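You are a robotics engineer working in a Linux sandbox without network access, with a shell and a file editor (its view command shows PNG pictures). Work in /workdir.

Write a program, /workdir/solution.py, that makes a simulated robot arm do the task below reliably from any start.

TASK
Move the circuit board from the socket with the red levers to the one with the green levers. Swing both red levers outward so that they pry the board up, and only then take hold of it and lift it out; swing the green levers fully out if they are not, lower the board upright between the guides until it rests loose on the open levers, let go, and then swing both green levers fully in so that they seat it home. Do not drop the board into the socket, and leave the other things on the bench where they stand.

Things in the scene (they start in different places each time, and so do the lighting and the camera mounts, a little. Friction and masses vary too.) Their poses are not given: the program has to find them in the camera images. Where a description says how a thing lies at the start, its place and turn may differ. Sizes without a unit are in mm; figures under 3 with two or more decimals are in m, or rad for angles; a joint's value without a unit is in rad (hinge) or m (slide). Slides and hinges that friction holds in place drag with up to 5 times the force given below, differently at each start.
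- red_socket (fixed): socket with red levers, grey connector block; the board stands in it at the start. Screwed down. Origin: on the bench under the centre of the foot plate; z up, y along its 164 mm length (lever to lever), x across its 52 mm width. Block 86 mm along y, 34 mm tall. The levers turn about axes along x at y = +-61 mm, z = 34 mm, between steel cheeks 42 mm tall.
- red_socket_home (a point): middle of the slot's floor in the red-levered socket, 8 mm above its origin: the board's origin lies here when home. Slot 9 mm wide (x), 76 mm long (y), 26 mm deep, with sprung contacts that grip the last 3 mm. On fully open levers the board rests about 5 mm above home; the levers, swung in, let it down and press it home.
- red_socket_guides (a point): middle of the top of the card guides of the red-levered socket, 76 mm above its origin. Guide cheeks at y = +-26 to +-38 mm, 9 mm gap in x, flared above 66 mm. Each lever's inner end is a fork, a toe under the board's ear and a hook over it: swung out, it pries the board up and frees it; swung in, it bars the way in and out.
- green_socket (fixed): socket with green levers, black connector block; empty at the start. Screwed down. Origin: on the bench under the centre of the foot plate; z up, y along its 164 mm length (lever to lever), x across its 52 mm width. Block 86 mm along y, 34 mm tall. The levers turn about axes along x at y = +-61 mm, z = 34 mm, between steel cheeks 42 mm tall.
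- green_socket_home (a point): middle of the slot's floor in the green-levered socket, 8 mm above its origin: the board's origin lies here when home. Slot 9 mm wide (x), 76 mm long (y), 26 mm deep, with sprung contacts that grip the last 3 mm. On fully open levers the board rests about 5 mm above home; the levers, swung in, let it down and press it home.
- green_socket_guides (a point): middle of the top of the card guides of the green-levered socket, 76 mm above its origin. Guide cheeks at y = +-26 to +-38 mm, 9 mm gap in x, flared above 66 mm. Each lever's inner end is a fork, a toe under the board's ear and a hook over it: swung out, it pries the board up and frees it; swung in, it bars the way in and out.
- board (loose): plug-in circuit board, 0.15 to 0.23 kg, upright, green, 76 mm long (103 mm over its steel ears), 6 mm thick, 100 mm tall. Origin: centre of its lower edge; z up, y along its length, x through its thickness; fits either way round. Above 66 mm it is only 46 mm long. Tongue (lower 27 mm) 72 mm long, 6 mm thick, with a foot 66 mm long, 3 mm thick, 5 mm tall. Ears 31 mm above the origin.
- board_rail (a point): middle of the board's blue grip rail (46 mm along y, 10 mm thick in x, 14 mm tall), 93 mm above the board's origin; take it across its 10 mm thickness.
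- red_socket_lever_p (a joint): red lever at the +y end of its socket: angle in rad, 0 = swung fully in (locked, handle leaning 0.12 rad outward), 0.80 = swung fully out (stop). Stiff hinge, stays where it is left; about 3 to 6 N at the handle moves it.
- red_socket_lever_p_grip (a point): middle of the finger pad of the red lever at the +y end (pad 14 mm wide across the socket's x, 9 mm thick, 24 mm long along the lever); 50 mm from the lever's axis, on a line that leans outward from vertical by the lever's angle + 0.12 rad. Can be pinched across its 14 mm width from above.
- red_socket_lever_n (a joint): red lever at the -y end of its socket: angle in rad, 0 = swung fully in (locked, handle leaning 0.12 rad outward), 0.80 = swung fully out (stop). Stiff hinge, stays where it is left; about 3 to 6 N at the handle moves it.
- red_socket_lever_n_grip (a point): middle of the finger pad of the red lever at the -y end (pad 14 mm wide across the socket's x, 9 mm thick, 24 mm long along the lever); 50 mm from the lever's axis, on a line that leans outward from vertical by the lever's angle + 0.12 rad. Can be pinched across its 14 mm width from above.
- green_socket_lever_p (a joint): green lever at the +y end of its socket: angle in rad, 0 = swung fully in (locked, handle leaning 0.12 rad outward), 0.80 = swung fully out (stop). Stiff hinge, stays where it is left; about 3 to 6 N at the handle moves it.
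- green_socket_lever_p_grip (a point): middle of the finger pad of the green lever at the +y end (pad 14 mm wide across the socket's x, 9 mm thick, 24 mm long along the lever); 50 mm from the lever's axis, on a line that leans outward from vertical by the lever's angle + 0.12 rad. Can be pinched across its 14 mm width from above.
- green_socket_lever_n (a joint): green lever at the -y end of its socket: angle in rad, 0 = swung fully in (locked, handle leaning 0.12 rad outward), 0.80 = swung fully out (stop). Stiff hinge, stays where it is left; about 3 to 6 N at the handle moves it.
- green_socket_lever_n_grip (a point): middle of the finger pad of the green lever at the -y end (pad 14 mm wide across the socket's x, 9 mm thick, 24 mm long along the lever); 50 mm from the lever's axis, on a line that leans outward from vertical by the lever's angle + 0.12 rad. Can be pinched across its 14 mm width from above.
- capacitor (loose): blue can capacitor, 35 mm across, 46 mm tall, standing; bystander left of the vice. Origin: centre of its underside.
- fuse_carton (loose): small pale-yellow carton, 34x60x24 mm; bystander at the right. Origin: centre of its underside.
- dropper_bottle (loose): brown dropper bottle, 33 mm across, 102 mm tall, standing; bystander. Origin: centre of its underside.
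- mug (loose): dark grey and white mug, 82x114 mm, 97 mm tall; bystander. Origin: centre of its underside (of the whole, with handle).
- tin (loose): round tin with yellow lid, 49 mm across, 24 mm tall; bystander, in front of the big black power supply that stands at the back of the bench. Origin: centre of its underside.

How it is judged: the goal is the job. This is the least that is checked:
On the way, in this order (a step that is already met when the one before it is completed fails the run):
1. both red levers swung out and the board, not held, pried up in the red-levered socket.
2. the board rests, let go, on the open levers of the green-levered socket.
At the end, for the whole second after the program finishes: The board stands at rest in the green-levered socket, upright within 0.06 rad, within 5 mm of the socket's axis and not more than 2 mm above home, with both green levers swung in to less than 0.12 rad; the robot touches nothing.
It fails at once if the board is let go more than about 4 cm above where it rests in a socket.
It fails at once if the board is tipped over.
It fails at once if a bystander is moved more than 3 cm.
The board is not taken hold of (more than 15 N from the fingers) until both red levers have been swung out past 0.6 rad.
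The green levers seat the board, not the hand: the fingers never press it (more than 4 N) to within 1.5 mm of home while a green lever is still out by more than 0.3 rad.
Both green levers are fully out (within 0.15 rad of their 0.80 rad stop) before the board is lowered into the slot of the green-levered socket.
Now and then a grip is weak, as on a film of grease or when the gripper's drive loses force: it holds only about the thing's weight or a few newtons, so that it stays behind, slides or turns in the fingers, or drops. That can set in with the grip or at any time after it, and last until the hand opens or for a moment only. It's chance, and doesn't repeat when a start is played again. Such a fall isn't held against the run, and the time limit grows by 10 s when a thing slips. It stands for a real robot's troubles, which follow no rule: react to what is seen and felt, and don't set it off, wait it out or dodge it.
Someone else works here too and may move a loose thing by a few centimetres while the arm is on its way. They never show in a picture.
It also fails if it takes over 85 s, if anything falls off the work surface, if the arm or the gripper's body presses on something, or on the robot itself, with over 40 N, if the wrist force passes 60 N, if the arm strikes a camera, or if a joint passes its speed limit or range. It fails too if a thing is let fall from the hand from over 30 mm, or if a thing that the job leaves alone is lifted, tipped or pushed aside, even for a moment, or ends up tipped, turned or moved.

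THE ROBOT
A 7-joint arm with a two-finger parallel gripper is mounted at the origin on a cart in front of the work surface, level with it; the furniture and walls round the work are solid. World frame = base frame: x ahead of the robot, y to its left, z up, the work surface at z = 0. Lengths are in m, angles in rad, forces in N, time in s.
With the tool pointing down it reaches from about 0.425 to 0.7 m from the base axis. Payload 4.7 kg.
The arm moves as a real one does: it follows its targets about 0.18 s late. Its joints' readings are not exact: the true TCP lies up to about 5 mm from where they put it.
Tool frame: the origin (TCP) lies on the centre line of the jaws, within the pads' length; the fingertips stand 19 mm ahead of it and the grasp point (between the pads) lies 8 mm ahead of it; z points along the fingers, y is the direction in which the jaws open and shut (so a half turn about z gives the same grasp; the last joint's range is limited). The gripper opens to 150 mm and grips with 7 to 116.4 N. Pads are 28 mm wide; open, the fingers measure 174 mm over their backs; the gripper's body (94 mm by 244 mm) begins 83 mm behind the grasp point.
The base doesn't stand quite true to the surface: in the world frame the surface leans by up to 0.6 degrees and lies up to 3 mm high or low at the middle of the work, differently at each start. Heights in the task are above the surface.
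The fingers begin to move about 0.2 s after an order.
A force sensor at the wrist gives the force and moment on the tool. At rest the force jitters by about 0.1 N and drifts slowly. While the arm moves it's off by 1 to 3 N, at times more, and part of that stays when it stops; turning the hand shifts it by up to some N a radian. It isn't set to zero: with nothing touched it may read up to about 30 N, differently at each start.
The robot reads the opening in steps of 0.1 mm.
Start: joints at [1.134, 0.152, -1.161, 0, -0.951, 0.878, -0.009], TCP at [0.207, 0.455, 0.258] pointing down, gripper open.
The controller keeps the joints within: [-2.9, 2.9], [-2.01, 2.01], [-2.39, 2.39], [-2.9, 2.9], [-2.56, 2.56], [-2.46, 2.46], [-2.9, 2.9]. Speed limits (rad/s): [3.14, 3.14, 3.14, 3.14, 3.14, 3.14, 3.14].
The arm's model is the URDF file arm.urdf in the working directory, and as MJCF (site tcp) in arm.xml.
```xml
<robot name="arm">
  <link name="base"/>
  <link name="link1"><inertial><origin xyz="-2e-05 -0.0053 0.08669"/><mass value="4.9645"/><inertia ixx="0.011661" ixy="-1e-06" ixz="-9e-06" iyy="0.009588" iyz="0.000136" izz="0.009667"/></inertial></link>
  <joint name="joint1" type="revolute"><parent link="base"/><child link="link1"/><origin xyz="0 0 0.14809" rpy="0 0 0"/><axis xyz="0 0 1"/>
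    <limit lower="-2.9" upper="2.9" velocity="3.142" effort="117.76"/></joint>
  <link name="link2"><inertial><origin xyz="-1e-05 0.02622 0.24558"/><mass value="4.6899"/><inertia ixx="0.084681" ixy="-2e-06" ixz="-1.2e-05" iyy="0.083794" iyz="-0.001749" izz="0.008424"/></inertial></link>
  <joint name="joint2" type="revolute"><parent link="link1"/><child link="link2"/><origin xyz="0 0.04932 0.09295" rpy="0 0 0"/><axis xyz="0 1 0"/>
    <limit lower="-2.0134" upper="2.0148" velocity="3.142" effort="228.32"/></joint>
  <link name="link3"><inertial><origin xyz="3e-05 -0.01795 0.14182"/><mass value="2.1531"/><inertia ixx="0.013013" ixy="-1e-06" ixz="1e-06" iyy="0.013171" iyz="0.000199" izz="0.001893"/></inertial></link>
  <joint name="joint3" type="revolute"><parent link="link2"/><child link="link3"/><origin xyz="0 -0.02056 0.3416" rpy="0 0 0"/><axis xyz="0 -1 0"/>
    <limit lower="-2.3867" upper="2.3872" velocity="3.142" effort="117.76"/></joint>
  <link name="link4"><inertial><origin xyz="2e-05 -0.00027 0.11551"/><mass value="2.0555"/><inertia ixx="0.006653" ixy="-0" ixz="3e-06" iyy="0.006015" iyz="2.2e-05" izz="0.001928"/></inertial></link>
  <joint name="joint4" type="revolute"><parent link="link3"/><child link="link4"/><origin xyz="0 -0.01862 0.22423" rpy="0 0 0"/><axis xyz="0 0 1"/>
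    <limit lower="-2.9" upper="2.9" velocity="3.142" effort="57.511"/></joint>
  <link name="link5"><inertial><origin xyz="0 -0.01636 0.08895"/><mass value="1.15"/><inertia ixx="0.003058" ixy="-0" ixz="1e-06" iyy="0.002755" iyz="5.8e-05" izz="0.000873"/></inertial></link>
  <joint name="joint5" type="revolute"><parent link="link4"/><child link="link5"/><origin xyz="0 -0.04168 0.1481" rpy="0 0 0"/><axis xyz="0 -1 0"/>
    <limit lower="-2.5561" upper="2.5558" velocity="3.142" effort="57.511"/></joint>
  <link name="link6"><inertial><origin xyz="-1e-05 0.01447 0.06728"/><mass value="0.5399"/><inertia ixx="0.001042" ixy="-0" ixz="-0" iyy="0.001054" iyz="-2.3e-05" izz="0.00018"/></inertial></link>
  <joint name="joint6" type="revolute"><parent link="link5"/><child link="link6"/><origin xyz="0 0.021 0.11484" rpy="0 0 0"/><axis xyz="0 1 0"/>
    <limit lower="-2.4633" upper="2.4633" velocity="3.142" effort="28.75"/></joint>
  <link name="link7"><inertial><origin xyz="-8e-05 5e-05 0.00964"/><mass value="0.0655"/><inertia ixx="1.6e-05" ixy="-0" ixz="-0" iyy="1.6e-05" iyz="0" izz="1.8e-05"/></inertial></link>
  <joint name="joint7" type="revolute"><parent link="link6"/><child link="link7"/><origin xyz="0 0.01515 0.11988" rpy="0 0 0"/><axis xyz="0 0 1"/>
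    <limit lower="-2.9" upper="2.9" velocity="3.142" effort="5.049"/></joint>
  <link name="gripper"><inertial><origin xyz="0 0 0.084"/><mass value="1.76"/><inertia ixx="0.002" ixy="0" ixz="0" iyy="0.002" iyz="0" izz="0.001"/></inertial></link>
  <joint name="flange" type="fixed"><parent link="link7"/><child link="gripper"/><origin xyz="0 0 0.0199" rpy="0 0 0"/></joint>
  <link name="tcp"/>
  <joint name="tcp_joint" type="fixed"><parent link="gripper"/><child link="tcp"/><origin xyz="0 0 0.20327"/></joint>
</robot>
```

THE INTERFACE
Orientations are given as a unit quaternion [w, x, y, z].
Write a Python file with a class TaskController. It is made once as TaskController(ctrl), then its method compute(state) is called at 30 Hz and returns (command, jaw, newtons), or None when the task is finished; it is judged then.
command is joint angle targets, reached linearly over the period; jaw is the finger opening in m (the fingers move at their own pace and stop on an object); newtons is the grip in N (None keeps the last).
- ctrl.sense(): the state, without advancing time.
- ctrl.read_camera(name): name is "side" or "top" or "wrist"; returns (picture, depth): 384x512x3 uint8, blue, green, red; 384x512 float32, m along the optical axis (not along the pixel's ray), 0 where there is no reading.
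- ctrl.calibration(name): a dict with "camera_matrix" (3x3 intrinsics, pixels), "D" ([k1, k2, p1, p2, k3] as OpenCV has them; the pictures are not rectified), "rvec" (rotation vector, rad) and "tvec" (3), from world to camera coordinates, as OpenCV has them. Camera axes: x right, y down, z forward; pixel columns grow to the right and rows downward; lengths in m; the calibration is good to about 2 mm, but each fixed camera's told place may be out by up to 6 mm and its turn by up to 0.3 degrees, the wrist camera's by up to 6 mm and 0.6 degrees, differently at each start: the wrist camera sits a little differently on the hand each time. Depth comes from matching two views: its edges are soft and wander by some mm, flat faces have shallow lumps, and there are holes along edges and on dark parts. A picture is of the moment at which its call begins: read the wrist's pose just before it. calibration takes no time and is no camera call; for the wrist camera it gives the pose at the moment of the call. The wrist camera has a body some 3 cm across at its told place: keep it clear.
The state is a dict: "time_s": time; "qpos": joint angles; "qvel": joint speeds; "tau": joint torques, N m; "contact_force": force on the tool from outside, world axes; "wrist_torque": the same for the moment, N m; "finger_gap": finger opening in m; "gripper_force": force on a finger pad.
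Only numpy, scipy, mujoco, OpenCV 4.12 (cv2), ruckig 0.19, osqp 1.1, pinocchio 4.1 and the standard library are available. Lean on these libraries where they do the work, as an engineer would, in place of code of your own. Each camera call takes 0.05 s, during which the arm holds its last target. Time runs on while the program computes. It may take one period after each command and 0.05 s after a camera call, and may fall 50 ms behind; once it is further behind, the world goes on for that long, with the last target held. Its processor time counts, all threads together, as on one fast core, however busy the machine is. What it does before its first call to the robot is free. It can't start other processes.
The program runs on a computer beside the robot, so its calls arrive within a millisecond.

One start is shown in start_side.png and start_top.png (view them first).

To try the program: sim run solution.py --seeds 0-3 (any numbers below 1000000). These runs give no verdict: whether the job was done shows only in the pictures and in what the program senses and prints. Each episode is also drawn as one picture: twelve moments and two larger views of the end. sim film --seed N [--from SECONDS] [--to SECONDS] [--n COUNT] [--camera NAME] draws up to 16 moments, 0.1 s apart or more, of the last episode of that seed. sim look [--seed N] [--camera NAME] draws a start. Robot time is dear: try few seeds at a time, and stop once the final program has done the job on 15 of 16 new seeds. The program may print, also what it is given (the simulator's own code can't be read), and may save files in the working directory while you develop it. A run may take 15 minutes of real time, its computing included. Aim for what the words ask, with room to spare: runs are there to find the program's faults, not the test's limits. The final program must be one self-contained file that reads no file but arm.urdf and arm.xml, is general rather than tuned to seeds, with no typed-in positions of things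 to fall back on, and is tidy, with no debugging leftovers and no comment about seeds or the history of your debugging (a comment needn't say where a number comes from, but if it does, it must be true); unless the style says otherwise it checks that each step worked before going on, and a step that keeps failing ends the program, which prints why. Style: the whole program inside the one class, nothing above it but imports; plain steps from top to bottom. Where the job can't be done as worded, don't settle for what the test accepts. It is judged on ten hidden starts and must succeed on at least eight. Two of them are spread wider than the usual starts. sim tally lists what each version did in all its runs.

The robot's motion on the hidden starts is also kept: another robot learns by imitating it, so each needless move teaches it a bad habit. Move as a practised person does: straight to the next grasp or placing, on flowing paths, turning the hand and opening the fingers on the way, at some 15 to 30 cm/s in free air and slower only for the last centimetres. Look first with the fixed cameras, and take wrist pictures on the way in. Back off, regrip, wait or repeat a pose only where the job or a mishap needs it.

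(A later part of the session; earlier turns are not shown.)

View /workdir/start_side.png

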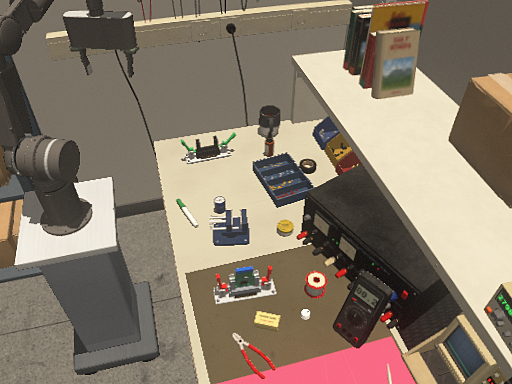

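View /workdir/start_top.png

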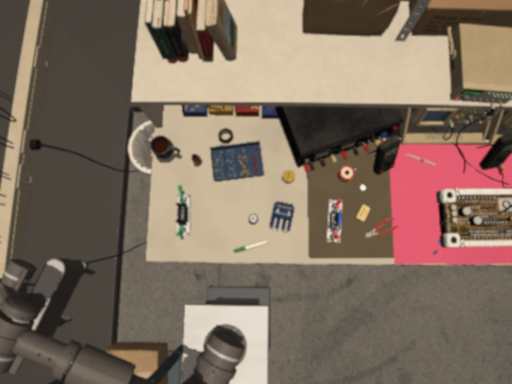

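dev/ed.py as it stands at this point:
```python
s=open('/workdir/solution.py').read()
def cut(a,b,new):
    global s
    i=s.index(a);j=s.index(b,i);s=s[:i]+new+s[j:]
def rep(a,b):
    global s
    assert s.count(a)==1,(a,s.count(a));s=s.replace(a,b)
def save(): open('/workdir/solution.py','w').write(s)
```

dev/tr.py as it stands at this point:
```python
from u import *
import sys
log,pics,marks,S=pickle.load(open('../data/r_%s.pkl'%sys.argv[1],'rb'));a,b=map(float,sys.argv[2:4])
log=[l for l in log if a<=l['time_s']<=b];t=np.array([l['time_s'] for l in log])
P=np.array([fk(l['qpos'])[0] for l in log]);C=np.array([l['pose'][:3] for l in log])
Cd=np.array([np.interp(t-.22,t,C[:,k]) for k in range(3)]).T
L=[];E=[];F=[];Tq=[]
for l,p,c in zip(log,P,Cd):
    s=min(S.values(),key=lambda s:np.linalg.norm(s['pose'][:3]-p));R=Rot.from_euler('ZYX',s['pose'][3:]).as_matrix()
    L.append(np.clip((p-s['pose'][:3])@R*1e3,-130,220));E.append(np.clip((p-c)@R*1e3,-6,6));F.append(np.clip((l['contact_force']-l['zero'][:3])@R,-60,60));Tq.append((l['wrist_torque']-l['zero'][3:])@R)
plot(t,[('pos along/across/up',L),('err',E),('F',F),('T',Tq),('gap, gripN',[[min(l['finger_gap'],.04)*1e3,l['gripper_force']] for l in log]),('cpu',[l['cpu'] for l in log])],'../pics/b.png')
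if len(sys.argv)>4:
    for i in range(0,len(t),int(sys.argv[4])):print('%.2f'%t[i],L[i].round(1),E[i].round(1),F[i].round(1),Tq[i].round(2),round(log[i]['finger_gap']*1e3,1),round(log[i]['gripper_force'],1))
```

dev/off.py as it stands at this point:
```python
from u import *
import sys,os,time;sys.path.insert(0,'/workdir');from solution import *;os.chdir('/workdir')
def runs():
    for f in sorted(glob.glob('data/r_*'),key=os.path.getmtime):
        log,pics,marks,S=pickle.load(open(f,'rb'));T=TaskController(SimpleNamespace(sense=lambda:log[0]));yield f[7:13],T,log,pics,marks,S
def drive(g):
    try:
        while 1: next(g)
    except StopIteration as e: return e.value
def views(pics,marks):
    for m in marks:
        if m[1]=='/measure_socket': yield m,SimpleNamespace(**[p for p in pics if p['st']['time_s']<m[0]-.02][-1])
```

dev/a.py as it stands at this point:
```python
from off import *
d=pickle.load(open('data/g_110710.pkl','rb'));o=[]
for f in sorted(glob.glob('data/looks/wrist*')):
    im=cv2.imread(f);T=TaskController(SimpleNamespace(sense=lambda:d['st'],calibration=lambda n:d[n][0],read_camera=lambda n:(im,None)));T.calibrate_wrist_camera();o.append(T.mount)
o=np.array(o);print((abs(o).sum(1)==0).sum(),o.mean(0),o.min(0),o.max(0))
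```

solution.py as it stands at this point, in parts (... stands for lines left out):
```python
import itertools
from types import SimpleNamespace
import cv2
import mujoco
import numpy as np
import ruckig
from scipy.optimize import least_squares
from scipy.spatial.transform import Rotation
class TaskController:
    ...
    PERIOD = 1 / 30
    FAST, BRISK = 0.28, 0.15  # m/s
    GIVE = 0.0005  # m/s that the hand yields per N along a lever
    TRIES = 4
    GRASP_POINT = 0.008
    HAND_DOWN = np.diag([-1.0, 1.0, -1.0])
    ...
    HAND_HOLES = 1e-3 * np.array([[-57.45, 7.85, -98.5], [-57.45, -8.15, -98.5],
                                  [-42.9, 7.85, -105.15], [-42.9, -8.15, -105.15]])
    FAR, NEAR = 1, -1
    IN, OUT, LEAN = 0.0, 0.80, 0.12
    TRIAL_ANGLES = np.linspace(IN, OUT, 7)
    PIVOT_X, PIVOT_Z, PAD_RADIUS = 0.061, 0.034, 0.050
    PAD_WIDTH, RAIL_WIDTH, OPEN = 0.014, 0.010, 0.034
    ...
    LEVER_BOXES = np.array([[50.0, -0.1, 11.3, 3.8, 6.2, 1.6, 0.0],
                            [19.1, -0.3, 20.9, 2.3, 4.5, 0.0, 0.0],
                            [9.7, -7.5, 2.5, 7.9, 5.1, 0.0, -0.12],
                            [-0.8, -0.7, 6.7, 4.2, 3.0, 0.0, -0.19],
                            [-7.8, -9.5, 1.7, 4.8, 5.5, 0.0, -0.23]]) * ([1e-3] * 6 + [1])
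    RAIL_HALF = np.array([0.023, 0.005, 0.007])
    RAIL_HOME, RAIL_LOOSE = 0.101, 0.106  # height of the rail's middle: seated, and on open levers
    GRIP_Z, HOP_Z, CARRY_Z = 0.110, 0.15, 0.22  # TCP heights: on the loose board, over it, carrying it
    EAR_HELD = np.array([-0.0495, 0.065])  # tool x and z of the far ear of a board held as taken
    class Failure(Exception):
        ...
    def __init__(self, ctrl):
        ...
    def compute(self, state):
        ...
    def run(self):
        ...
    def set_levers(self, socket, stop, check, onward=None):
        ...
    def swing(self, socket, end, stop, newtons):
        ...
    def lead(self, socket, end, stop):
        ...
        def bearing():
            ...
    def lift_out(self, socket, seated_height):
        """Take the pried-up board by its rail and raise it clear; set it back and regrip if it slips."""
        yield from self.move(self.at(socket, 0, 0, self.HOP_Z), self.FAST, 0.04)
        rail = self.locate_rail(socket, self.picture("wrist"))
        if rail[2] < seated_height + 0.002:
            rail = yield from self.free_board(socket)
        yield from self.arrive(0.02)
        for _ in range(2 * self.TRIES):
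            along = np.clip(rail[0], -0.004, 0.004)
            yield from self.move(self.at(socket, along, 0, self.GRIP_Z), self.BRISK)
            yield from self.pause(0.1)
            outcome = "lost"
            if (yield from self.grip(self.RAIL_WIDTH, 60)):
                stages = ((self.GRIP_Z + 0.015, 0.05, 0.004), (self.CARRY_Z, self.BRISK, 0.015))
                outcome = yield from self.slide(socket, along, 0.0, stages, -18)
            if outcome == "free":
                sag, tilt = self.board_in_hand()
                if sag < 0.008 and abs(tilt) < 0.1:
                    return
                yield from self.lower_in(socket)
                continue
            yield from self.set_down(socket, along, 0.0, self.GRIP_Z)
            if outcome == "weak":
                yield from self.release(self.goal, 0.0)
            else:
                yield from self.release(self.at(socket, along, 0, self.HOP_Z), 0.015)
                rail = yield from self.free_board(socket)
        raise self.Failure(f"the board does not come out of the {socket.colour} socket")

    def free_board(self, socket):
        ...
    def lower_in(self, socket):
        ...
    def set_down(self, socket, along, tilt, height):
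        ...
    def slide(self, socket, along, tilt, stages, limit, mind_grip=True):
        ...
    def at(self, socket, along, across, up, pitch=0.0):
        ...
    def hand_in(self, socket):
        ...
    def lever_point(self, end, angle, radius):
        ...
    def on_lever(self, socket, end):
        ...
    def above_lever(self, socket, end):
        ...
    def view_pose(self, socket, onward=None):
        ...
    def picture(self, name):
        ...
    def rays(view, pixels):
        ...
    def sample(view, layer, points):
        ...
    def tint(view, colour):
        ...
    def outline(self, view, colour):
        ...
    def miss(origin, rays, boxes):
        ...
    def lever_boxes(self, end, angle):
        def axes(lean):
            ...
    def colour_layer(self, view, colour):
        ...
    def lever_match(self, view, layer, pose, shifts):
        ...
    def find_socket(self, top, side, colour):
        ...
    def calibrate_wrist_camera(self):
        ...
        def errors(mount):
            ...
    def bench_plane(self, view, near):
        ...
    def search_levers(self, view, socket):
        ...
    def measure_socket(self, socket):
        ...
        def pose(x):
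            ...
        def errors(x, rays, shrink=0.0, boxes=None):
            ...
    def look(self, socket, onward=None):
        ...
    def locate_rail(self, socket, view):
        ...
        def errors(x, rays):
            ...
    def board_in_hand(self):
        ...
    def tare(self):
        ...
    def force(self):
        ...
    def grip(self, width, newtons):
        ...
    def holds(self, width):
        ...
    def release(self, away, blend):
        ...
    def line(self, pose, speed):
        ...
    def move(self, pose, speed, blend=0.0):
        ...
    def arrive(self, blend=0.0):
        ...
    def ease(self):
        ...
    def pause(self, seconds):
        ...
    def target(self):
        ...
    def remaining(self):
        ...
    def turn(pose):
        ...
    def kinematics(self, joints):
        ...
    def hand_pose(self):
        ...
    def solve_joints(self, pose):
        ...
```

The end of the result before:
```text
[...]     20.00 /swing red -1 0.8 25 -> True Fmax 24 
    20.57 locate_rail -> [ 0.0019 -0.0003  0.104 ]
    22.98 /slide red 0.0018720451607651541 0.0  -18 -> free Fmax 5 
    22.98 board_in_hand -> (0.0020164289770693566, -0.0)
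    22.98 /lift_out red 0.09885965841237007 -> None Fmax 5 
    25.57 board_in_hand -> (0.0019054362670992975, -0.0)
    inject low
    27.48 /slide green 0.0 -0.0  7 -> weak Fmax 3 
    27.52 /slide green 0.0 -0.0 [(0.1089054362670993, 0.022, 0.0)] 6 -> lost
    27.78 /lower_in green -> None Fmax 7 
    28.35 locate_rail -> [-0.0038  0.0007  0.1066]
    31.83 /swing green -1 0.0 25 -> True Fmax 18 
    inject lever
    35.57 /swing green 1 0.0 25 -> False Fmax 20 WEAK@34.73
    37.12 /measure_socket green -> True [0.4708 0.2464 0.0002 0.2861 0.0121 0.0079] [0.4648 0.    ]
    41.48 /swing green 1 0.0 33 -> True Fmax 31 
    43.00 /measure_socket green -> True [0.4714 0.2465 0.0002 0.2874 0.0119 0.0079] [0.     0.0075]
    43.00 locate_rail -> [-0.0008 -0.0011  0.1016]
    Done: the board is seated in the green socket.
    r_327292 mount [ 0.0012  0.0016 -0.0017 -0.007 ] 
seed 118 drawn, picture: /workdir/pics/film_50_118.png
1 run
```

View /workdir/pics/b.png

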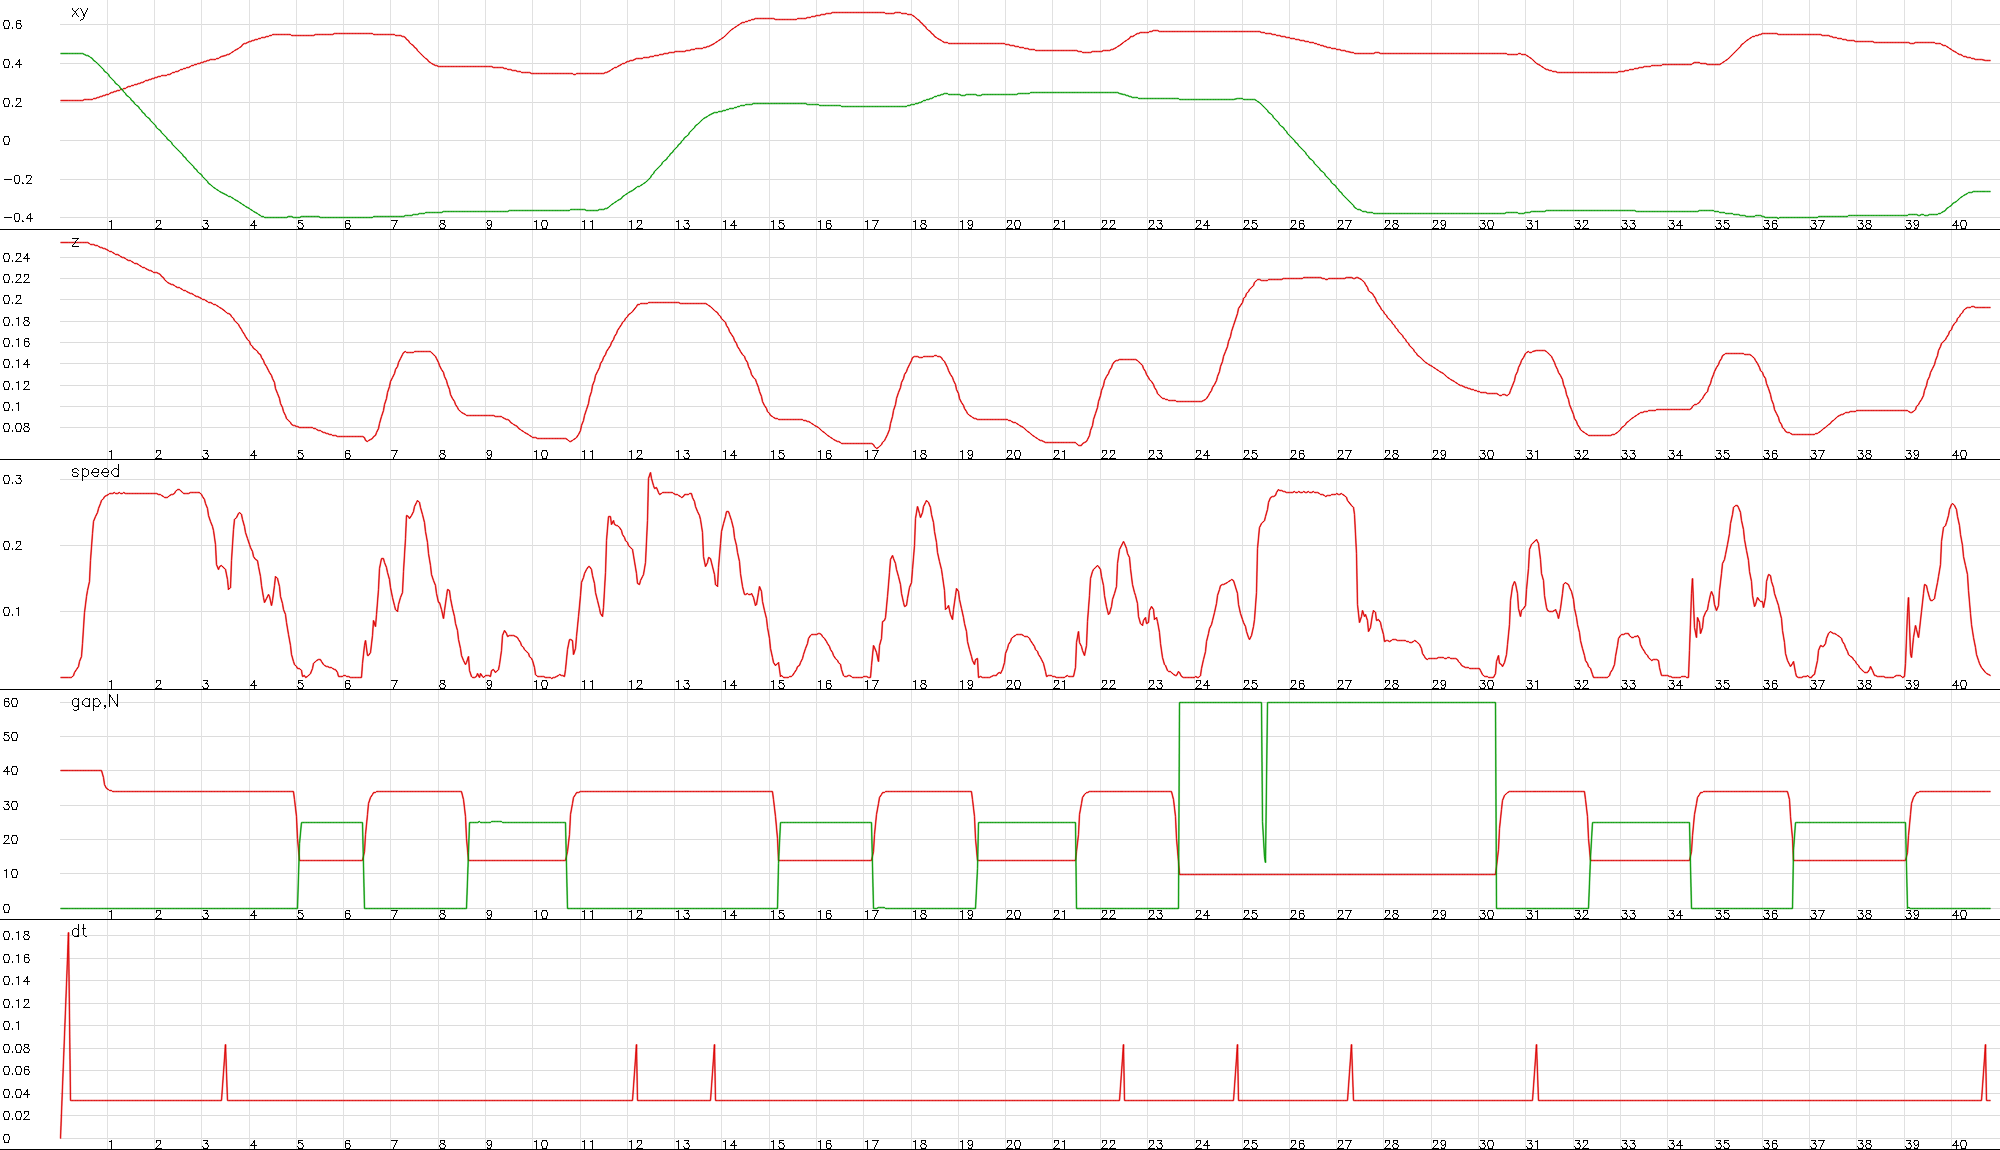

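```bash
cd /workdir/dev; python3 - <<'E'
from ed import *
rep('''            yield from self.set_down(socket, along, 0.0, self.GRIP_Z)
            if outcome == "weak":''','''            landing = yield from self.set_down(socket, along, 0.0, self.GRIP_Z)
            if outcome == "weak" and landing != "lost":''')
save()
E
python3 tr.py 314134 33.7 34.3 1 | awk '{print $1,$(NF-1),$NF}' | paste -s; cat > a.py <<'E'
from off import *
d=pickle.load(open('data/g_110710.pkl','rb'));T=TaskController(SimpleNamespace(sense=lambda:d['st']))
P=np.vstack([cloud(d[n][0],d[n][2])[d[n][2]>0] for n in('top','side')]);P=P[(P[:,2]>.115)&(P[:,0]>.55)]
for x,y in((.53,-.32),(.53,-.42),(.56,-.32),(.56,-.40),(.55,-.48),(.62,.25),(.65,.3),(.42,0)):
  o=[]
  for yaw in(-.5,0,.5):
    s=SimpleNamespace(pose=np.array([x,y,0,yaw,0,0]),angle={1:.8,-1:.8});p=T.on_lever(s,1);L=(P-p[:3])@T.turn(p)
    dist=np.linalg.norm(np.maximum(abs(L-[0,0,.15])-[.047,.122,.075],0),axis=1);cm=np.linalg.norm(L-[.083,0,.184],axis=1).min()
    p=T.above_lever(s,1) if x>.45 else T.on_lever(s,-1)
    for i in range(80):T.joints=T.solve_joints(p)
    o.append('body %3.0f cam %3.0f ik %.1f q3 %.2f q6 %.2f'%(np.sort(dist)[5]*1e3,cm*1e3,1e3*np.linalg.norm(T.kinematics(T.joints)[0]-p[:3]),T.joints[2],T.joints[5]))
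  print(x,y,o)
E
python3 a.py; cat ../solution.py
```

```text
33.70 34.0 0.0	33.73 34.0 0.0	33.77 34.0 0.0	33.80 34.0 0.0	33.83 34.0 0.0	33.87 31.5 0.0	33.90 26.5 1.9	33.93 20.4 2.7	33.97 13.8 12.5	34.00 13.8 25.0	34.03 13.8 25.0	34.07 13.8 25.0	34.10 13.8 25.0	34.13 13.8 25.0	34.17 13.8 25.0	34.20 13.8 25.0	34.23 13.8 25.0	34.27 13.8 25.0	34.30 13.8 25.0
0.53 -0.32 ['body   0 cam 104 ik 977.9 q3 -1.40 q6 0.65', 'body  28 cam  81 ik 0.0 q3 -0.86 q6 0.83', 'body   5 cam  89 ik 0.0 q3 -0.92 q6 0.82']
0.53 -0.42 ['body  13 cam 120 ik 0.0 q3 -0.61 q6 1.07', 'body  30 cam 101 ik 0.0 q3 -0.65 q6 1.05', 'body  39 cam  91 ik 0.0 q3 -0.73 q6 1.03']
0.56 -0.32 ['body   0 cam  89 ik 0.0 q3 -0.74 q6 0.93', 'body   0 cam  74 ik 0.0 q3 -0.76 q6 0.93', 'body   0 cam  81 ik 0.0 q3 -0.82 q6 0.91']
0.56 -0.4 ['body   0 cam 105 ik 0.0 q3 -0.55 q6 1.13', 'body   0 cam  83 ik 0.0 q3 -0.59 q6 1.11', 'body   5 cam  78 ik 0.0 q3 -0.67 q6 1.08']
0.55 -0.48 ['body  13 cam  89 ik 0.0 q3 -0.26 q6 1.44', 'body  17 cam 103 ik 0.0 q3 -0.36 q6 1.37', 'body  21 cam  96 ik 0.0 q3 -0.49 q6 1.29']
0.62 0.25 ['body  60 cam  90 ik 0.0 q3 -0.72 q6 1.00', 'body 101 cam  70 ik 0.0 q3 -0.66 q6 1.03', 'body  63 cam  98 ik 0.0 q3 -0.64 q6 1.03']
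0.65 0.3 ['body  42 cam  58 ik 0.0 q3 -0.50 q6 1.23', 'body  71 cam  45 ik 0.0 q3 -0.41 q6 1.29', 'body  34 cam  84 ik 0.0 q3 -0.38 q6 1.31']
0.42 0 ['body 233 cam 255 ik 0.0 q3 -1.79 q6 -0.04', 'body 200 cam 268 ik 0.0 q3 -1.83 q6 -0.06', 'body 238 cam 293 ik 0.0 q3 -1.79 q6 -0.04']
import itertools
from types import SimpleNamespace

import cv2
import mujoco
import numpy as np
import ruckig
from scipy.optimize import least_squares
from scipy.spatial.transform import Rotation


class TaskController:
    """Moves the circuit board from the red-levered socket to the green-levered one.

    The job is a generator that yields once per control period. A pose is
    [x, y, z, yaw, pitch, roll]; with all angles zero the hand points down and its
    camera is on the far side. In this file a socket's frame has x along its length
    (away from the robot), y across it and z up; its far end is +1, its near end -1.
    """

    PERIOD = 1 / 30
    FAST, BRISK = 0.28, 0.15  # m/s
    GIVE = 0.0005  # m/s that the hand yields per N along a lever
    TRIES = 4
    GRASP_POINT = 0.008
    HAND_DOWN = np.diag([-1.0, 1.0, -1.0])
    # Screw holes of the bracket on the hand that the wrist camera sees, tool frame.
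    HAND_HOLES = 1e-3 * np.array([[-57.45, 7.85, -98.5], [-57.45, -8.15, -98.5],
                                  [-42.9, 7.85, -105.15], [-42.9, -8.15, -105.15]])

    FAR, NEAR = 1, -1
    IN, OUT, LEAN = 0.0, 0.80, 0.12
    TRIAL_ANGLES = np.linspace(IN, OUT, 7)
    PIVOT_X, PIVOT_Z, PAD_RADIUS = 0.061, 0.034, 0.050
    PAD_WIDTH, RAIL_WIDTH, OPEN = 0.014, 0.010, 0.034
    # A lever as boxes (pad, stem, hook, hub, toe): centre along the handle and outward
    # of it; half sizes along, outward and across; edge rounding; extra turn.
    LEVER_BOXES = np.array([[50.0, -0.1, 11.3, 3.8, 6.2, 1.6, 0.0],
                            [19.1, -0.3, 20.9, 2.3, 4.5, 0.0, 0.0],
                            [9.7, -7.5, 2.5, 7.9, 5.1, 0.0, -0.12],
                            [-0.8, -0.7, 6.7, 4.2, 3.0, 0.0, -0.19],
                            [-7.8, -9.5, 1.7, 4.8, 5.5, 0.0, -0.23]]) * ([1e-3] * 6 + [1])
    RAIL_HALF = np.array([0.023, 0.005, 0.007])
    RAIL_HOME, RAIL_LOOSE = 0.101, 0.106  # height of the rail's middle: seated, and on open levers
    GRIP_Z, HOP_Z, CARRY_Z = 0.110, 0.15, 0.22  # TCP heights: on the loose board, over it, carrying it
    EAR_HELD = np.array([-0.0495, 0.065])  # tool x and z of the far ear of a board held as taken

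    class Failure(Exception):
        """A step has kept failing."""

    def __init__(self, ctrl):
        self.ctrl = ctrl
        self.model = mujoco.MjModel.from_xml_path("arm.xml")
        self.data = mujoco.MjData(self.model)
        cv2.setNumThreads(1)
        self.state = ctrl.sense()
        self.joints = np.array(self.state["qpos"])
        self.goal = self.hand_pose()
        self.legs = []
        self.jaw, self.newtons = self.OPEN, 30.0
        self.forces = []
        self.zero = np.zeros(6)
        self.mount = np.zeros(4)
        self.job = self.run()

    def compute(self, state):
        self.state = state
        self.forces = self.forces[-5:] + [np.r_[state["contact_force"], state["wrist_torque"]]]
        try:
            next(self.job)
        except StopIteration:
            return None
        except self.Failure as reason:
            print(f"Stopped: {reason}")
            return None
        for leg in self.legs:
            leg.time += self.PERIOD
        self.legs = [leg for leg in self.legs if leg.time < leg.share_left.duration]
        self.joints = self.solve_joints(self.target())
        return self.joints, self.jaw, self.newtons

    # ---------------------------------------------------------------- the job

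    def run(self):
        top, side = self.picture("top"), self.picture("side")
        red, green = self.find_socket(top, side, "red"), self.find_socket(top, side, "green")
        self.calibrate_wrist_camera()

        # Open the green levers first, while the hand is still empty.
        yield from self.look(green, self.above_lever(green, self.FAR))
        yield from self.set_levers(green, self.OUT, check=True, onward=self.view_pose(red))

        # Pry the board up and move it across.
        yield from self.look(red, self.above_lever(red, self.FAR))
        seated = self.locate_rail(red, red.view)
        yield from self.set_levers(red, self.OUT, check=False)
        yield from self.lift_out(red, seated[2])
        yield from self.lower_in(green)

        # Seat it.
        yield from self.move(self.above_lever(green, self.NEAR), self.FAST, 0.03)
        if self.locate_rail(green, self.picture("wrist"))[2] > self.RAIL_LOOSE + 0.005:
            raise self.Failure("the board is not resting on the green levers")
        yield from self.set_levers(green, self.IN, check=True)
        if self.locate_rail(green, green.view)[2] > self.RAIL_HOME + 0.0025:
            raise self.Failure("the green levers are in but the board is not home")
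        print("Done: the board is seated in the green socket.")

    def set_levers(self, socket, stop, check, onward=None):
        """Bring both levers to a stop. Look on leaving if asked to check, or if a stop was not felt."""
        ends, slack = ((self.FAR, self.NEAR), 0.09) if stop == self.OUT else ((self.NEAR, self.FAR), 0.06)
        short = [end for end in ends if abs(socket.angle[end] - stop) > 0.04]
        for attempt in range(self.TRIES):
            if not short:
                return
            felt = True
            for end in short:
                felt &= yield from self.swing(socket, end, stop, 25 + 8 * attempt)
            if check or not felt:
                yield from self.look(socket, onward if felt else None)
            short = [end for end in ends if abs(socket.angle[end] - stop) > slack]
        if short:
            raise self.Failure(f"a {socket.colour} lever does not reach its stop")

    def swing(self, socket, end, stop, newtons):
        """Pinch a lever's pad, lead it round, let go and rise clear; tell whether its stop was felt."""
        yield from self.move(self.above_lever(socket, end), self.FAST, 0.025)
        yield from self.move(self.on_lever(socket, end), self.BRISK, 0.0005)
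        felt = (yield from self.grip(self.PAD_WIDTH, newtons)) and (yield from self.lead(socket, end, stop))
        if felt:
            socket.angle[end] = stop
        # Take the strain off first, or the hand would spring on when it lets go.
        self.ease()
        yield from self.arrive(0.002)
        yield from self.release(np.r_[self.goal[:2], self.above_lever(socket, end)[2:]], 0.025)
        return felt

    def lead(self, socket, end, stop):
        """Lead the pinched lever round until it stalls at its stop.

        The arm gives under load, so the target is pushed along the tangent at the
        hand's measured place, and yields to any force along the lever.
        """
        def bearing():
            along, _, up = self.hand_in(socket)
            return np.arctan2(end * along - self.PIVOT_X, up - self.GRASP_POINT - self.PIVOT_Z) - self.LEAN

        # The arm is much stiffer downward than sideways, so it meets the outer stop more slowly.
        way, creep = (1, 0.013) if stop == self.OUT else (-1, 0.025)
        slip = 0.12 * abs(stop - socket.angle[end])
        turn = self.turn(socket.pose)
        speed, angles = 0.0, []
        self.ease()
        for _ in range(round(5 / self.PERIOD)):
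            angles.append(bearing())
            to_go = way * (stop - angles[-1])
            if not self.holds(self.PAD_WIDTH) or to_go < -0.35:
                return False
            strained = np.linalg.norm(self.force()) > 44
            stalled = len(angles) > 20 and way * (angles[-1] - angles[-5]) < 0.013
            if to_go + 0.5 * slip < 0.06 and (stalled or strained):
                return True
            if strained:
                return False
            moving = way * (angles[-1] - angles[0]) > 0.02
            wanted = np.clip(0.13 * (to_go + slip), creep, 0.07 if moving else 0.035)
            speed = min(speed + 0.4 * self.PERIOD, wanted)
            lean = angles[-1] + self.LEAN + way * speed * 0.1 / self.PAD_RADIUS
            outward = turn @ [end * np.sin(lean), 0, np.cos(lean)]
            forward = turn @ [end * np.cos(lean), 0, -np.sin(lean)] * way
            self.goal[:3] += self.PERIOD * (speed * forward + self.GIVE * (self.force() @ outward) * outward)
            yield
        return False

    def lift_out(self, socket, seated_height):
        """Take the pried-up board by its rail and raise it clear; set it back and regrip if it slips."""
        yield from self.move(self.at(socket, 0, 0, self.HOP_Z), self.FAST, 0.04)
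        rail = self.locate_rail(socket, self.picture("wrist"))
        if rail[2] < seated_height + 0.002:
            rail = yield from self.free_board(socket)
        yield from self.arrive(0.02)
        for _ in range(2 * self.TRIES):
            along = np.clip(rail[0], -0.004, 0.004)
            yield from self.move(self.at(socket, along, 0, self.GRIP_Z), self.BRISK)
            yield from self.pause(0.1)
            outcome = "lost"
            if (yield from self.grip(self.RAIL_WIDTH, 60)):
                stages = ((self.GRIP_Z + 0.015, 0.05, 0.004), (self.CARRY_Z, self.BRISK, 0.015))
                outcome = yield from self.slide(socket, along, 0.0, stages, -18)
            if outcome == "free":
                sag, tilt = self.board_in_hand()
                if sag < 0.008 and abs(tilt) < 0.1:
                    return
                yield from self.lower_in(socket)
                continue
            landing = yield from self.set_down(socket, along, 0.0, self.GRIP_Z)
            if outcome == "weak" and landing != "lost":
                yield from self.release(self.goal, 0.0)
            else:
                yield from self.release(self.at(socket, along, 0, self.HOP_Z), 0.015)
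                rail = yield from self.free_board(socket)
        raise self.Failure(f"the board does not come out of the {socket.colour} socket")

    def free_board(self, socket):
        """After a mishap: look again, finish the levers' swing, come back over the rail and give its place."""
        yield from self.look(socket)
        yield from self.set_levers(socket, self.OUT, check=True)
        rail = self.locate_rail(socket, socket.view)
        yield from self.move(self.at(socket, 0, 0, self.HOP_Z), self.FAST, 0.005)
        return rail

    def lower_in(self, socket):
        """Carry the board over a socket, lower it until it rests on the levers, and let go."""
        for along in (0.0, 0.003, -0.003, 0.0):
            self.line(self.at(socket, along, 0, self.CARRY_Z), self.FAST)
            while self.remaining() > 0.03 and self.holds(self.RAIL_WIDTH):
                yield
            sag, tilt = self.board_in_hand()
            rest = self.GRIP_Z + sag
            yield from self.move(self.at(socket, along, 0, rest + 0.072, tilt), self.BRISK, 0.002)
            self.tare()
            stages = ((rest + 0.026, 0.055, 0.002), (rest + 0.004, 0.03, 0.001), (rest - 0.004, 0.015, 0.0))
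            outcome = yield from self.slide(socket, along, tilt, stages, 7)
            allowed = 0.004
            if outcome == "weak":
                # The board may have slid down the pads, so that it lands early.
                outcome = yield from self.set_down(socket, along, tilt, rest - 0.003)
                allowed = 0.018
            if outcome != "blocked" or self.hand_in(socket)[2] < rest + allowed:
                yield from self.release(self.at(socket, along, 0, self.HOP_Z), 0.02)
                return
            yield from self.move(self.at(socket, along, 0, self.CARRY_Z, tilt), self.BRISK, 0.005)
        raise self.Failure(f"the board does not go down into the {socket.colour} socket")

    def set_down(self, socket, along, tilt, height):
        """Creep down with a board that may have shifted in the fingers."""
        yield from self.arrive()
        return (yield from self.slide(socket, along, tilt, [(height, 0.022, 0.0)], 6, mind_grip=False))

    def slide(self, socket, along, tilt, stages, limit, mind_grip=True):
        """Move the held board up or down a socket's guides, in stages of (height, speed, blend).

        Gives "free", or stops and gives "lost", "blocked" (the upward force has passed
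        the signed limit) or "weak" (the grip has lost its force).
        """
        for height, speed, blend in stages:
            self.line(self.at(socket, along, 0, height, tilt), speed)
            for _ in self.arrive(blend):
                if not self.holds(self.RAIL_WIDTH):
                    outcome = "lost"
                elif self.force()[2] / limit > 1:
                    outcome = "blocked"
                elif mind_grip and self.state["gripper_force"] < 0.5 * self.newtons:
                    outcome = "weak"
                else:
                    yield
                    continue
                self.goal, self.legs = self.target(), []
                if outcome == "blocked":
                    self.ease()
                return outcome
        return "free"

    # ---------------------------------------------------------------- places

    def at(self, socket, along, across, up, pitch=0.0):
        """The hand's pose at a point of a socket's frame, square to it but for a pitch."""
        return socket.pose + np.r_[self.turn(socket.pose) @ [along, across, up], 0, pitch, 0]

    def hand_in(self, socket):
        return (self.hand_pose() - socket.pose)[:3] @ self.turn(socket.pose)

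    def lever_point(self, end, angle, radius):
        lean = angle + self.LEAN
        along = end * (self.PIVOT_X + radius * np.sin(lean))
        return np.stack(np.broadcast_arrays(along, 0.0, self.PIVOT_Z + radius * np.cos(lean)), -1)
< truncated lines 286-381 >
...], box[5])
                for centre, box in zip(centres, self.LEVER_BOXES)]

    def colour_layer(self, view, colour):
        """From 0 to 1, softened: where a picture has a colour."""
        return cv2.GaussianBlur(np.clip((self.tint(view, colour) - 8) / 50, 0, 1), (0, 0), 1.5)

    def lever_match(self, view, layer, pose, shifts):
        """How well a layer shows a lever, by shift of the socket, end (far, near) and trial angle."""
        radii, weights = np.array([0.0, 0.012, 0.035, 0.057, 0.085]), np.array([1, 1, 1, 1, -2]) / 4
        ends = np.array([self.FAR, self.NEAR])
        handles = self.lever_point(ends[:, None, None], self.TRIAL_ANGLES[:, None], radii)
        points = pose[:3] + (shifts[..., None, None, None, :] + handles) @ self.turn(pose).T
        return np.maximum(self.sample(view, layer, points) @ weights, 0)

    def find_socket(self, top, side, colour):
        """Find a socket roughly: two spots that look like levers in both fixed views.

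        Between them must be the board's blue rail (red socket) or the black block (green socket).
        """
        tint = self.tint(top, colour)
        strong = (tint > 15) & (tint > 0.4 * cv2.dilate(tint, np.ones((7, 7))))
        _, _, stats, centres = cv2.connectedComponentsWithStats(strong.astype(np.uint8))
        area = stats[:, cv2.CC_STAT_AREA]
        rays = self.rays(top, centres[(area > 4) & (area < 200)])
        spots = top.origin + rays * (0.06 - top.origin[2]) / rays[:, 2:]
        spots = sorted((spot for spot in spots if np.hypot(*spot[:2]) < 0.85), key=lambda spot: spot[0])

        top_layer, side_layer = self.colour_layer(top, colour), self.colour_layer(side, colour)
        if colour == "red":
            middle_layer, middle = self.colour_layer(side, "blue"), [0, 0, self.RAIL_HOME]
        else:
            middle_layer, middle = 1 - cv2.blur(side.image[..., 1], (5, 5)) / 255, [0, 0, 0.025]
        shifts = np.array(list(itertools.product(np.linspace(-0.018, 0.018, 7), (-0.006, 0, 0.006), [0])))
        best, socket = 0.015, None
        for near, far in itertools.combinations(spots, 2):
            if not 0.10 < np.linalg.norm(far - near) < 0.21:
                continue
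            pose = np.r_[(near + far)[:2] / 2, 0, np.arctan2(far[1] - near[1], far[0] - near[0]), 0, 0]
            match = np.sqrt(self.lever_match(top, top_layer, pose, shifts)
                            * self.lever_match(side, side_layer, pose, shifts))
            origins = pose[:3] + shifts @ self.turn(pose).T
            scores = match.max(2).min(1) * self.sample(side, middle_layer, origins + middle)
            pick = scores.argmax()
            if scores[pick] > best:
                best = scores[pick]
                angles = dict(zip((self.FAR, self.NEAR), self.TRIAL_ANGLES[match[pick].argmax(1)]))
                socket = SimpleNamespace(colour=colour, pose=np.r_[origins[pick], pose[3:]], angle=angles)
        if socket is None:
            raise self.Failure(f"the fixed cameras show no socket with {colour} levers")
        return socket

    def calibrate_wrist_camera(self):
        """Find how the wrist camera is shifted and rolled on the hand from the bracket's holes."""
        view = self.picture("wrist")
        grey = cv2.cvtColor(view.image[150:290, 190:320], cv2.COLOR_BGR2GRAY)
        grey = cv2.divide(grey, cv2.morphologyEx(grey, cv2.MORPH_CLOSE, np.ones((13, 13))), scale=255)
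        options = cv2.SimpleBlobDetector_Params()
        options.minThreshold, options.maxThreshold, options.thresholdStep = 130, 200, 15
        options.minArea, options.maxArea = 100, 600
        options.minInertiaRatio, options.minConvexity = 0.4, 0.85
        blobs = cv2.SimpleBlobDetector_create(options).detect(
            cv2.resize(grey, None, fx=3, fy=3, interpolation=cv2.INTER_CUBIC))
        spots = (self.rays(view, [(np.array(blob.pt) - 1) / 3 + [190, 150] for blob in blobs]) @ view.turn)[:, :2]
        position, turn = self.kinematics(self.ctrl.sense()["qpos"])
        holes = (position + self.HAND_HOLES @ turn.T - view.origin) @ view.turn

        def errors(mount):
            local = (holes - mount[:3]) @ Rotation.from_euler("z", mount[3]).as_matrix()
            offsets = (local[:, :2] / local[:, 2:])[:, None] - spots
            return view.matrix[0, 0] * offsets[range(4), np.linalg.norm(offsets, axis=2).argmin(1)].ravel()

        if len(spots) < 3:
            return
        fit = least_squares(errors, np.zeros(4), loss="cauchy", x_scale=1e-3)
        if np.sum(abs(fit.fun) < 0.6) >= 6 and np.linalg.norm(fit.x[:3]) < 0.01:
            self.mount = fit.x

    def bench_plane(self, view, near):
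        """The bench's slopes along world x and y, and its height, round a point."""
        row, column = np.mgrid[2:260:6, 2:512:6].reshape(2, -1)
        points = view.origin + self.rays(view, np.c_[column, row]) * view.depth[row, column, None]
        basis = np.c_[points[:, :2] - near[:2], np.ones(len(points))]
        close = np.hypot(basis[:, 0], basis[:, 1]) < 0.22
        plane = np.zeros(3)
        for band in (0.016, 0.006, 0.003, 0.002):
            flat = close & (abs(basis @ plane - points[:, 2]) < band)
            plane = np.linalg.lstsq(basis[flat], points[flat, 2], rcond=None)[0]
        return plane

    def search_levers(self, view, socket):
        """Search round a socket's supposed place; gives x, y, yaw and the two lever angles."""
        along, across = np.mgrid[-0.028:0.029:0.004, -0.028:0.029:0.004]
        shifts = np.dstack([along, across, 0 * along])
        match = self.lever_match(view, self.colour_layer(view, socket.colour), socket.pose, shifts)
        row = match.max((1, 3)).prod(1).argmax()
        far, near = shifts[row, match[row].max(2).argmax(0)]
        origin = socket.pose[:3] + self.turn(socket.pose) @ (far + near) / 2
        yaw = socket.pose[3] + (far - near)[1] / 0.15
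        return np.r_[origin[:2], yaw, self.TRIAL_ANGLES[match[row].max(0).argmax(1)]]

    def measure_socket(self, socket):
        """Fit a socket's pose and lever angles to a wrist picture; tell whether both levers were seen."""
        view = self.picture("wrist")
        slope_x, slope_y, height = self.bench_plane(view, socket.pose)
        rays = self.outline(view, socket.colour)
        sin, cos = np.sin(socket.pose[3]), np.cos(socket.pose[3])
        tilt = [-slope_x * cos - slope_y * sin, slope_y * cos - slope_x * sin]

        def pose(x):
            return np.r_[x[:2], height, x[2], tilt]

        def errors(x, rays, shrink=0.0, boxes=None):
            turn = self.turn(pose(x))
            boxes = boxes or self.lever_boxes(self.FAR, x[3]) + self.lever_boxes(self.NEAR, x[4])
            return self.miss((view.origin - pose(x)[:3]) @ turn, rays @ turn, boxes) + shrink

        # Coarse to fine; at first the levers are shrunk to their middle lines, which pulls from further off.
        yield
        x = self.search_levers(view, socket)
        unit = np.array([1e-3, 1e-3, 0.01, 0.01, 0.01])
        for gate, stride, shrink, scale in ((10, 3, 4, 7.0), (6, 2, 0, 1.5), (3, 1, 0, 0.5)):
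            yield
            used = rays[errors(x, rays) < gate][::stride]
            if len(used) < 20:
                return False
            x = x + unit * least_squares(lambda step: errors(x + unit * step, used, shrink), np.zeros(5),
                                         loss="cauchy", f_scale=scale, ftol=1e-3, max_nfev=12).x
        angles = dict(zip((self.FAR, self.NEAR), x[3:]))
        for end, angle in angles.items():
            on_pad = abs(errors(x, used, boxes=self.lever_boxes(end, angle)[:1])) < 0.8
            if on_pad.sum() < 20 or not self.IN - 0.15 < angle < self.OUT + 0.15:
                return False
        socket.pose, socket.view = pose(x), view
        socket.angle = {end: np.clip(angle, self.IN, self.OUT) for end, angle in angles.items()}
        return True

    def look(self, socket, onward=None):
        """Measure a socket from its view pose, in passing if there is a pose to go on to."""
        spot = self.view_pose(socket, onward)
        if onward is not None:
            yield from self.move(spot, self.FAST, 0.04)
            self.line(onward, self.FAST)
            yield from self.pause(0.4)
            if (yield from self.measure_socket(socket)):
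                return
        for attempt in range(self.TRIES):
            yield from self.move(spot + 0.2 * attempt * (spot - socket.pose), self.FAST)
            yield from self.pause(0.2)
            if (yield from self.measure_socket(socket)):
                return
        raise self.Failure(f"the wrist camera cannot make out the {socket.colour} levers")

    def locate_rail(self, socket, view):
        """The middle of the board's rail in a socket's frame, from a wrist picture."""
        turn = self.turn(socket.pose)
        origin = (view.origin - socket.pose[:3]) @ turn
        row, column = np.nonzero(cv2.erode((self.tint(view, "blue") > 18).astype(np.uint8), np.ones((5, 5))))
        points = origin + self.rays(view, np.c_[column, row]) @ turn * view.depth[row, column, None]
        points = points[(abs(points - [0, 0, 0.12]) < [0.04, 0.015, 0.03]).all(1)]
        if len(points) < 30:
            raise self.Failure(f"the board is not standing in the {socket.colour} socket")
        height = np.percentile(points[:, 2], 80) - self.RAIL_HALF[2]
        rays = self.outline(view, "blue") @ turn

        def errors(x, rays):
            return self.miss(origin, rays, [(np.r_[x, height], np.eye(3), self.RAIL_HALF, 0.003)])

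        x = np.array([0.0, np.median(points[:, 1])])
        used = rays[errors(x, rays) < 8]
        return np.r_[least_squares(errors, x, args=(used,), loss="soft_l1", x_scale=1e-3, max_nfev=15).x, height]

    def board_in_hand(self):
        """How far the held board has slid down, and the pitch that sets it upright, by its far ear."""
        position, turn = self.kinematics(self.ctrl.sense()["qpos"])
        view = self.picture("wrist")
        row, column = np.mgrid[90:220, 225:285].reshape(2, -1)
        rays = self.rays(view, np.c_[column, row]) @ turn
        points = (view.origin - position) @ turn + rays * view.depth[row, column, None]
        board = (abs(points[:, 1]) < 0.012) & (points[:, 2] > 0.02) & (points[:, 2] < 0.095)
        if board.sum() < 20 or not self.holds(self.RAIL_WIDTH):
            raise self.Failure("the board has slipped out of the fingers outside the sockets")
        ear = np.median(points[board & (row <= np.sort(row[board])[5] + 4)], axis=0)
        aside, down = ear[[0, 2]] - self.EAR_HELD
        swung = aside / self.EAR_HELD[1] if abs(aside) > 0.004 else 0.0
        return down + swung * self.EAR_HELD[0], -swung

    # ---------------------------------------------------------------- feeling and gripping

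    def tare(self):
        self.zero = np.mean(self.forces, axis=0)

    def force(self):
        return (np.mean(self.forces[-2:], axis=0) - self.zero)[:3]

    def grip(self, width, newtons):
        """Shut the fingers; tell whether they have stopped on something of that width."""
        self.jaw, self.newtons = 0.0, newtons
        gaps = []
        for _ in range(45):
            gaps.append(self.state["finger_gap"])
            if gaps[-1] > width + 0.008:
                self.tare()
            elif len(gaps) > 3 and gaps[-3] - gaps[-1] < 0.0003:
                break
            yield
        return self.holds(width)

    def holds(self, width):
        return abs(self.state["finger_gap"] - width) < 0.0025

    def release(self, away, blend):
        """Open the fingers and draw away to a pose."""
        self.jaw = self.OPEN
        yield from self.pause(0.1)
        self.line(away, self.FAST)
        for _ in self.pause(1.0):
            if self.state["finger_gap"] > self.PAD_WIDTH + 0.004:
                return (yield from self.arrive(blend))
            yield
        raise self.Failure("the fingers do not open")

    # ---------------------------------------------------------------- moving

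    def line(self, pose, speed):
        """Start a straight leg. Legs add up, so one begun before the last has ended rounds the corner."""
        step = pose - self.goal
        length = max(np.linalg.norm(step[:3]), 0.2 * np.linalg.norm(step[3:]), 1e-4)
        request = ruckig.InputParameter(1)
        request.current_position, request.target_position = [1.0], [0.0]
        request.max_velocity = [speed / length]
        request.max_acceleration = [0.7 / length]
        request.max_jerk = [5.0 / length]
        share_left = ruckig.Trajectory(1)
        ruckig.Ruckig(1).calculate(request, share_left)
        self.legs.append(SimpleNamespace(step=step, share_left=share_left, time=0.0))
        self.goal = pose.copy()

    def move(self, pose, speed, blend=0.0):
        self.line(pose, speed)
        yield from self.arrive(blend)

    def arrive(self, blend=0.0):
        while self.legs and self.remaining() >= blend:
            yield

    def ease(self):
        """Bring the target back to where the hand is."""
        self.line(np.r_[self.hand_pose()[:3], self.goal[3:]], self.BRISK)

    def pause(self, seconds):
        for _ in range(round(seconds / self.PERIOD)):
            yield

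    def target(self):
        return self.goal - sum(leg.step * leg.share_left.at_time(leg.time)[0][0] for leg in self.legs)

    def remaining(self):
        return np.linalg.norm((self.goal - self.target())[:3])

    @staticmethod
    def turn(pose):
        return Rotation.from_euler("ZYX", pose[3:]).as_matrix()

    def kinematics(self, joints):
        self.data.qpos[:] = joints
        mujoco.mj_kinematics(self.model, self.data)
        mujoco.mj_comPos(self.model, self.data)
        tcp = self.data.site("tcp")
        return tcp.xpos.copy(), tcp.xmat.reshape(3, 3).copy()

    def hand_pose(self):
        position, turn = self.kinematics(self.state["qpos"])
        return np.r_[position, Rotation.from_matrix(turn @ self.HAND_DOWN).as_euler("ZYX")]

    def solve_joints(self, pose):
        """Inverse kinematics; the spare freedom shares the bend between the two elbow joints."""
        wanted = self.turn(pose) @ self.HAND_DOWN
        joints = self.joints.copy()
        jacobian = np.zeros((7, 7))
        jacobian[6, [2, 4]] = -0.82, 1.0
        for _ in range(3):
            position, turn = self.kinematics(joints)
            mujoco.mj_jacSite(self.model, self.data, jacobian[:3], jacobian[3:6], self.model.site("tcp").id)
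            error = np.r_[pose[:3] - position, Rotation.from_matrix(wanted @ turn.T).as_rotvec(),
                          -jacobian[6] @ joints]
            joints += np.linalg.solve(jacobian.T @ jacobian + 1e-4 * np.eye(7), jacobian.T @ error)
        step = joints - self.joints
        step /= max(1.0, abs(step).max() / (2.0 * self.PERIOD))
        low, high = self.model.jnt_range.T
        return np.clip(self.joints + step, low + 0.03, high - 0.03)
```

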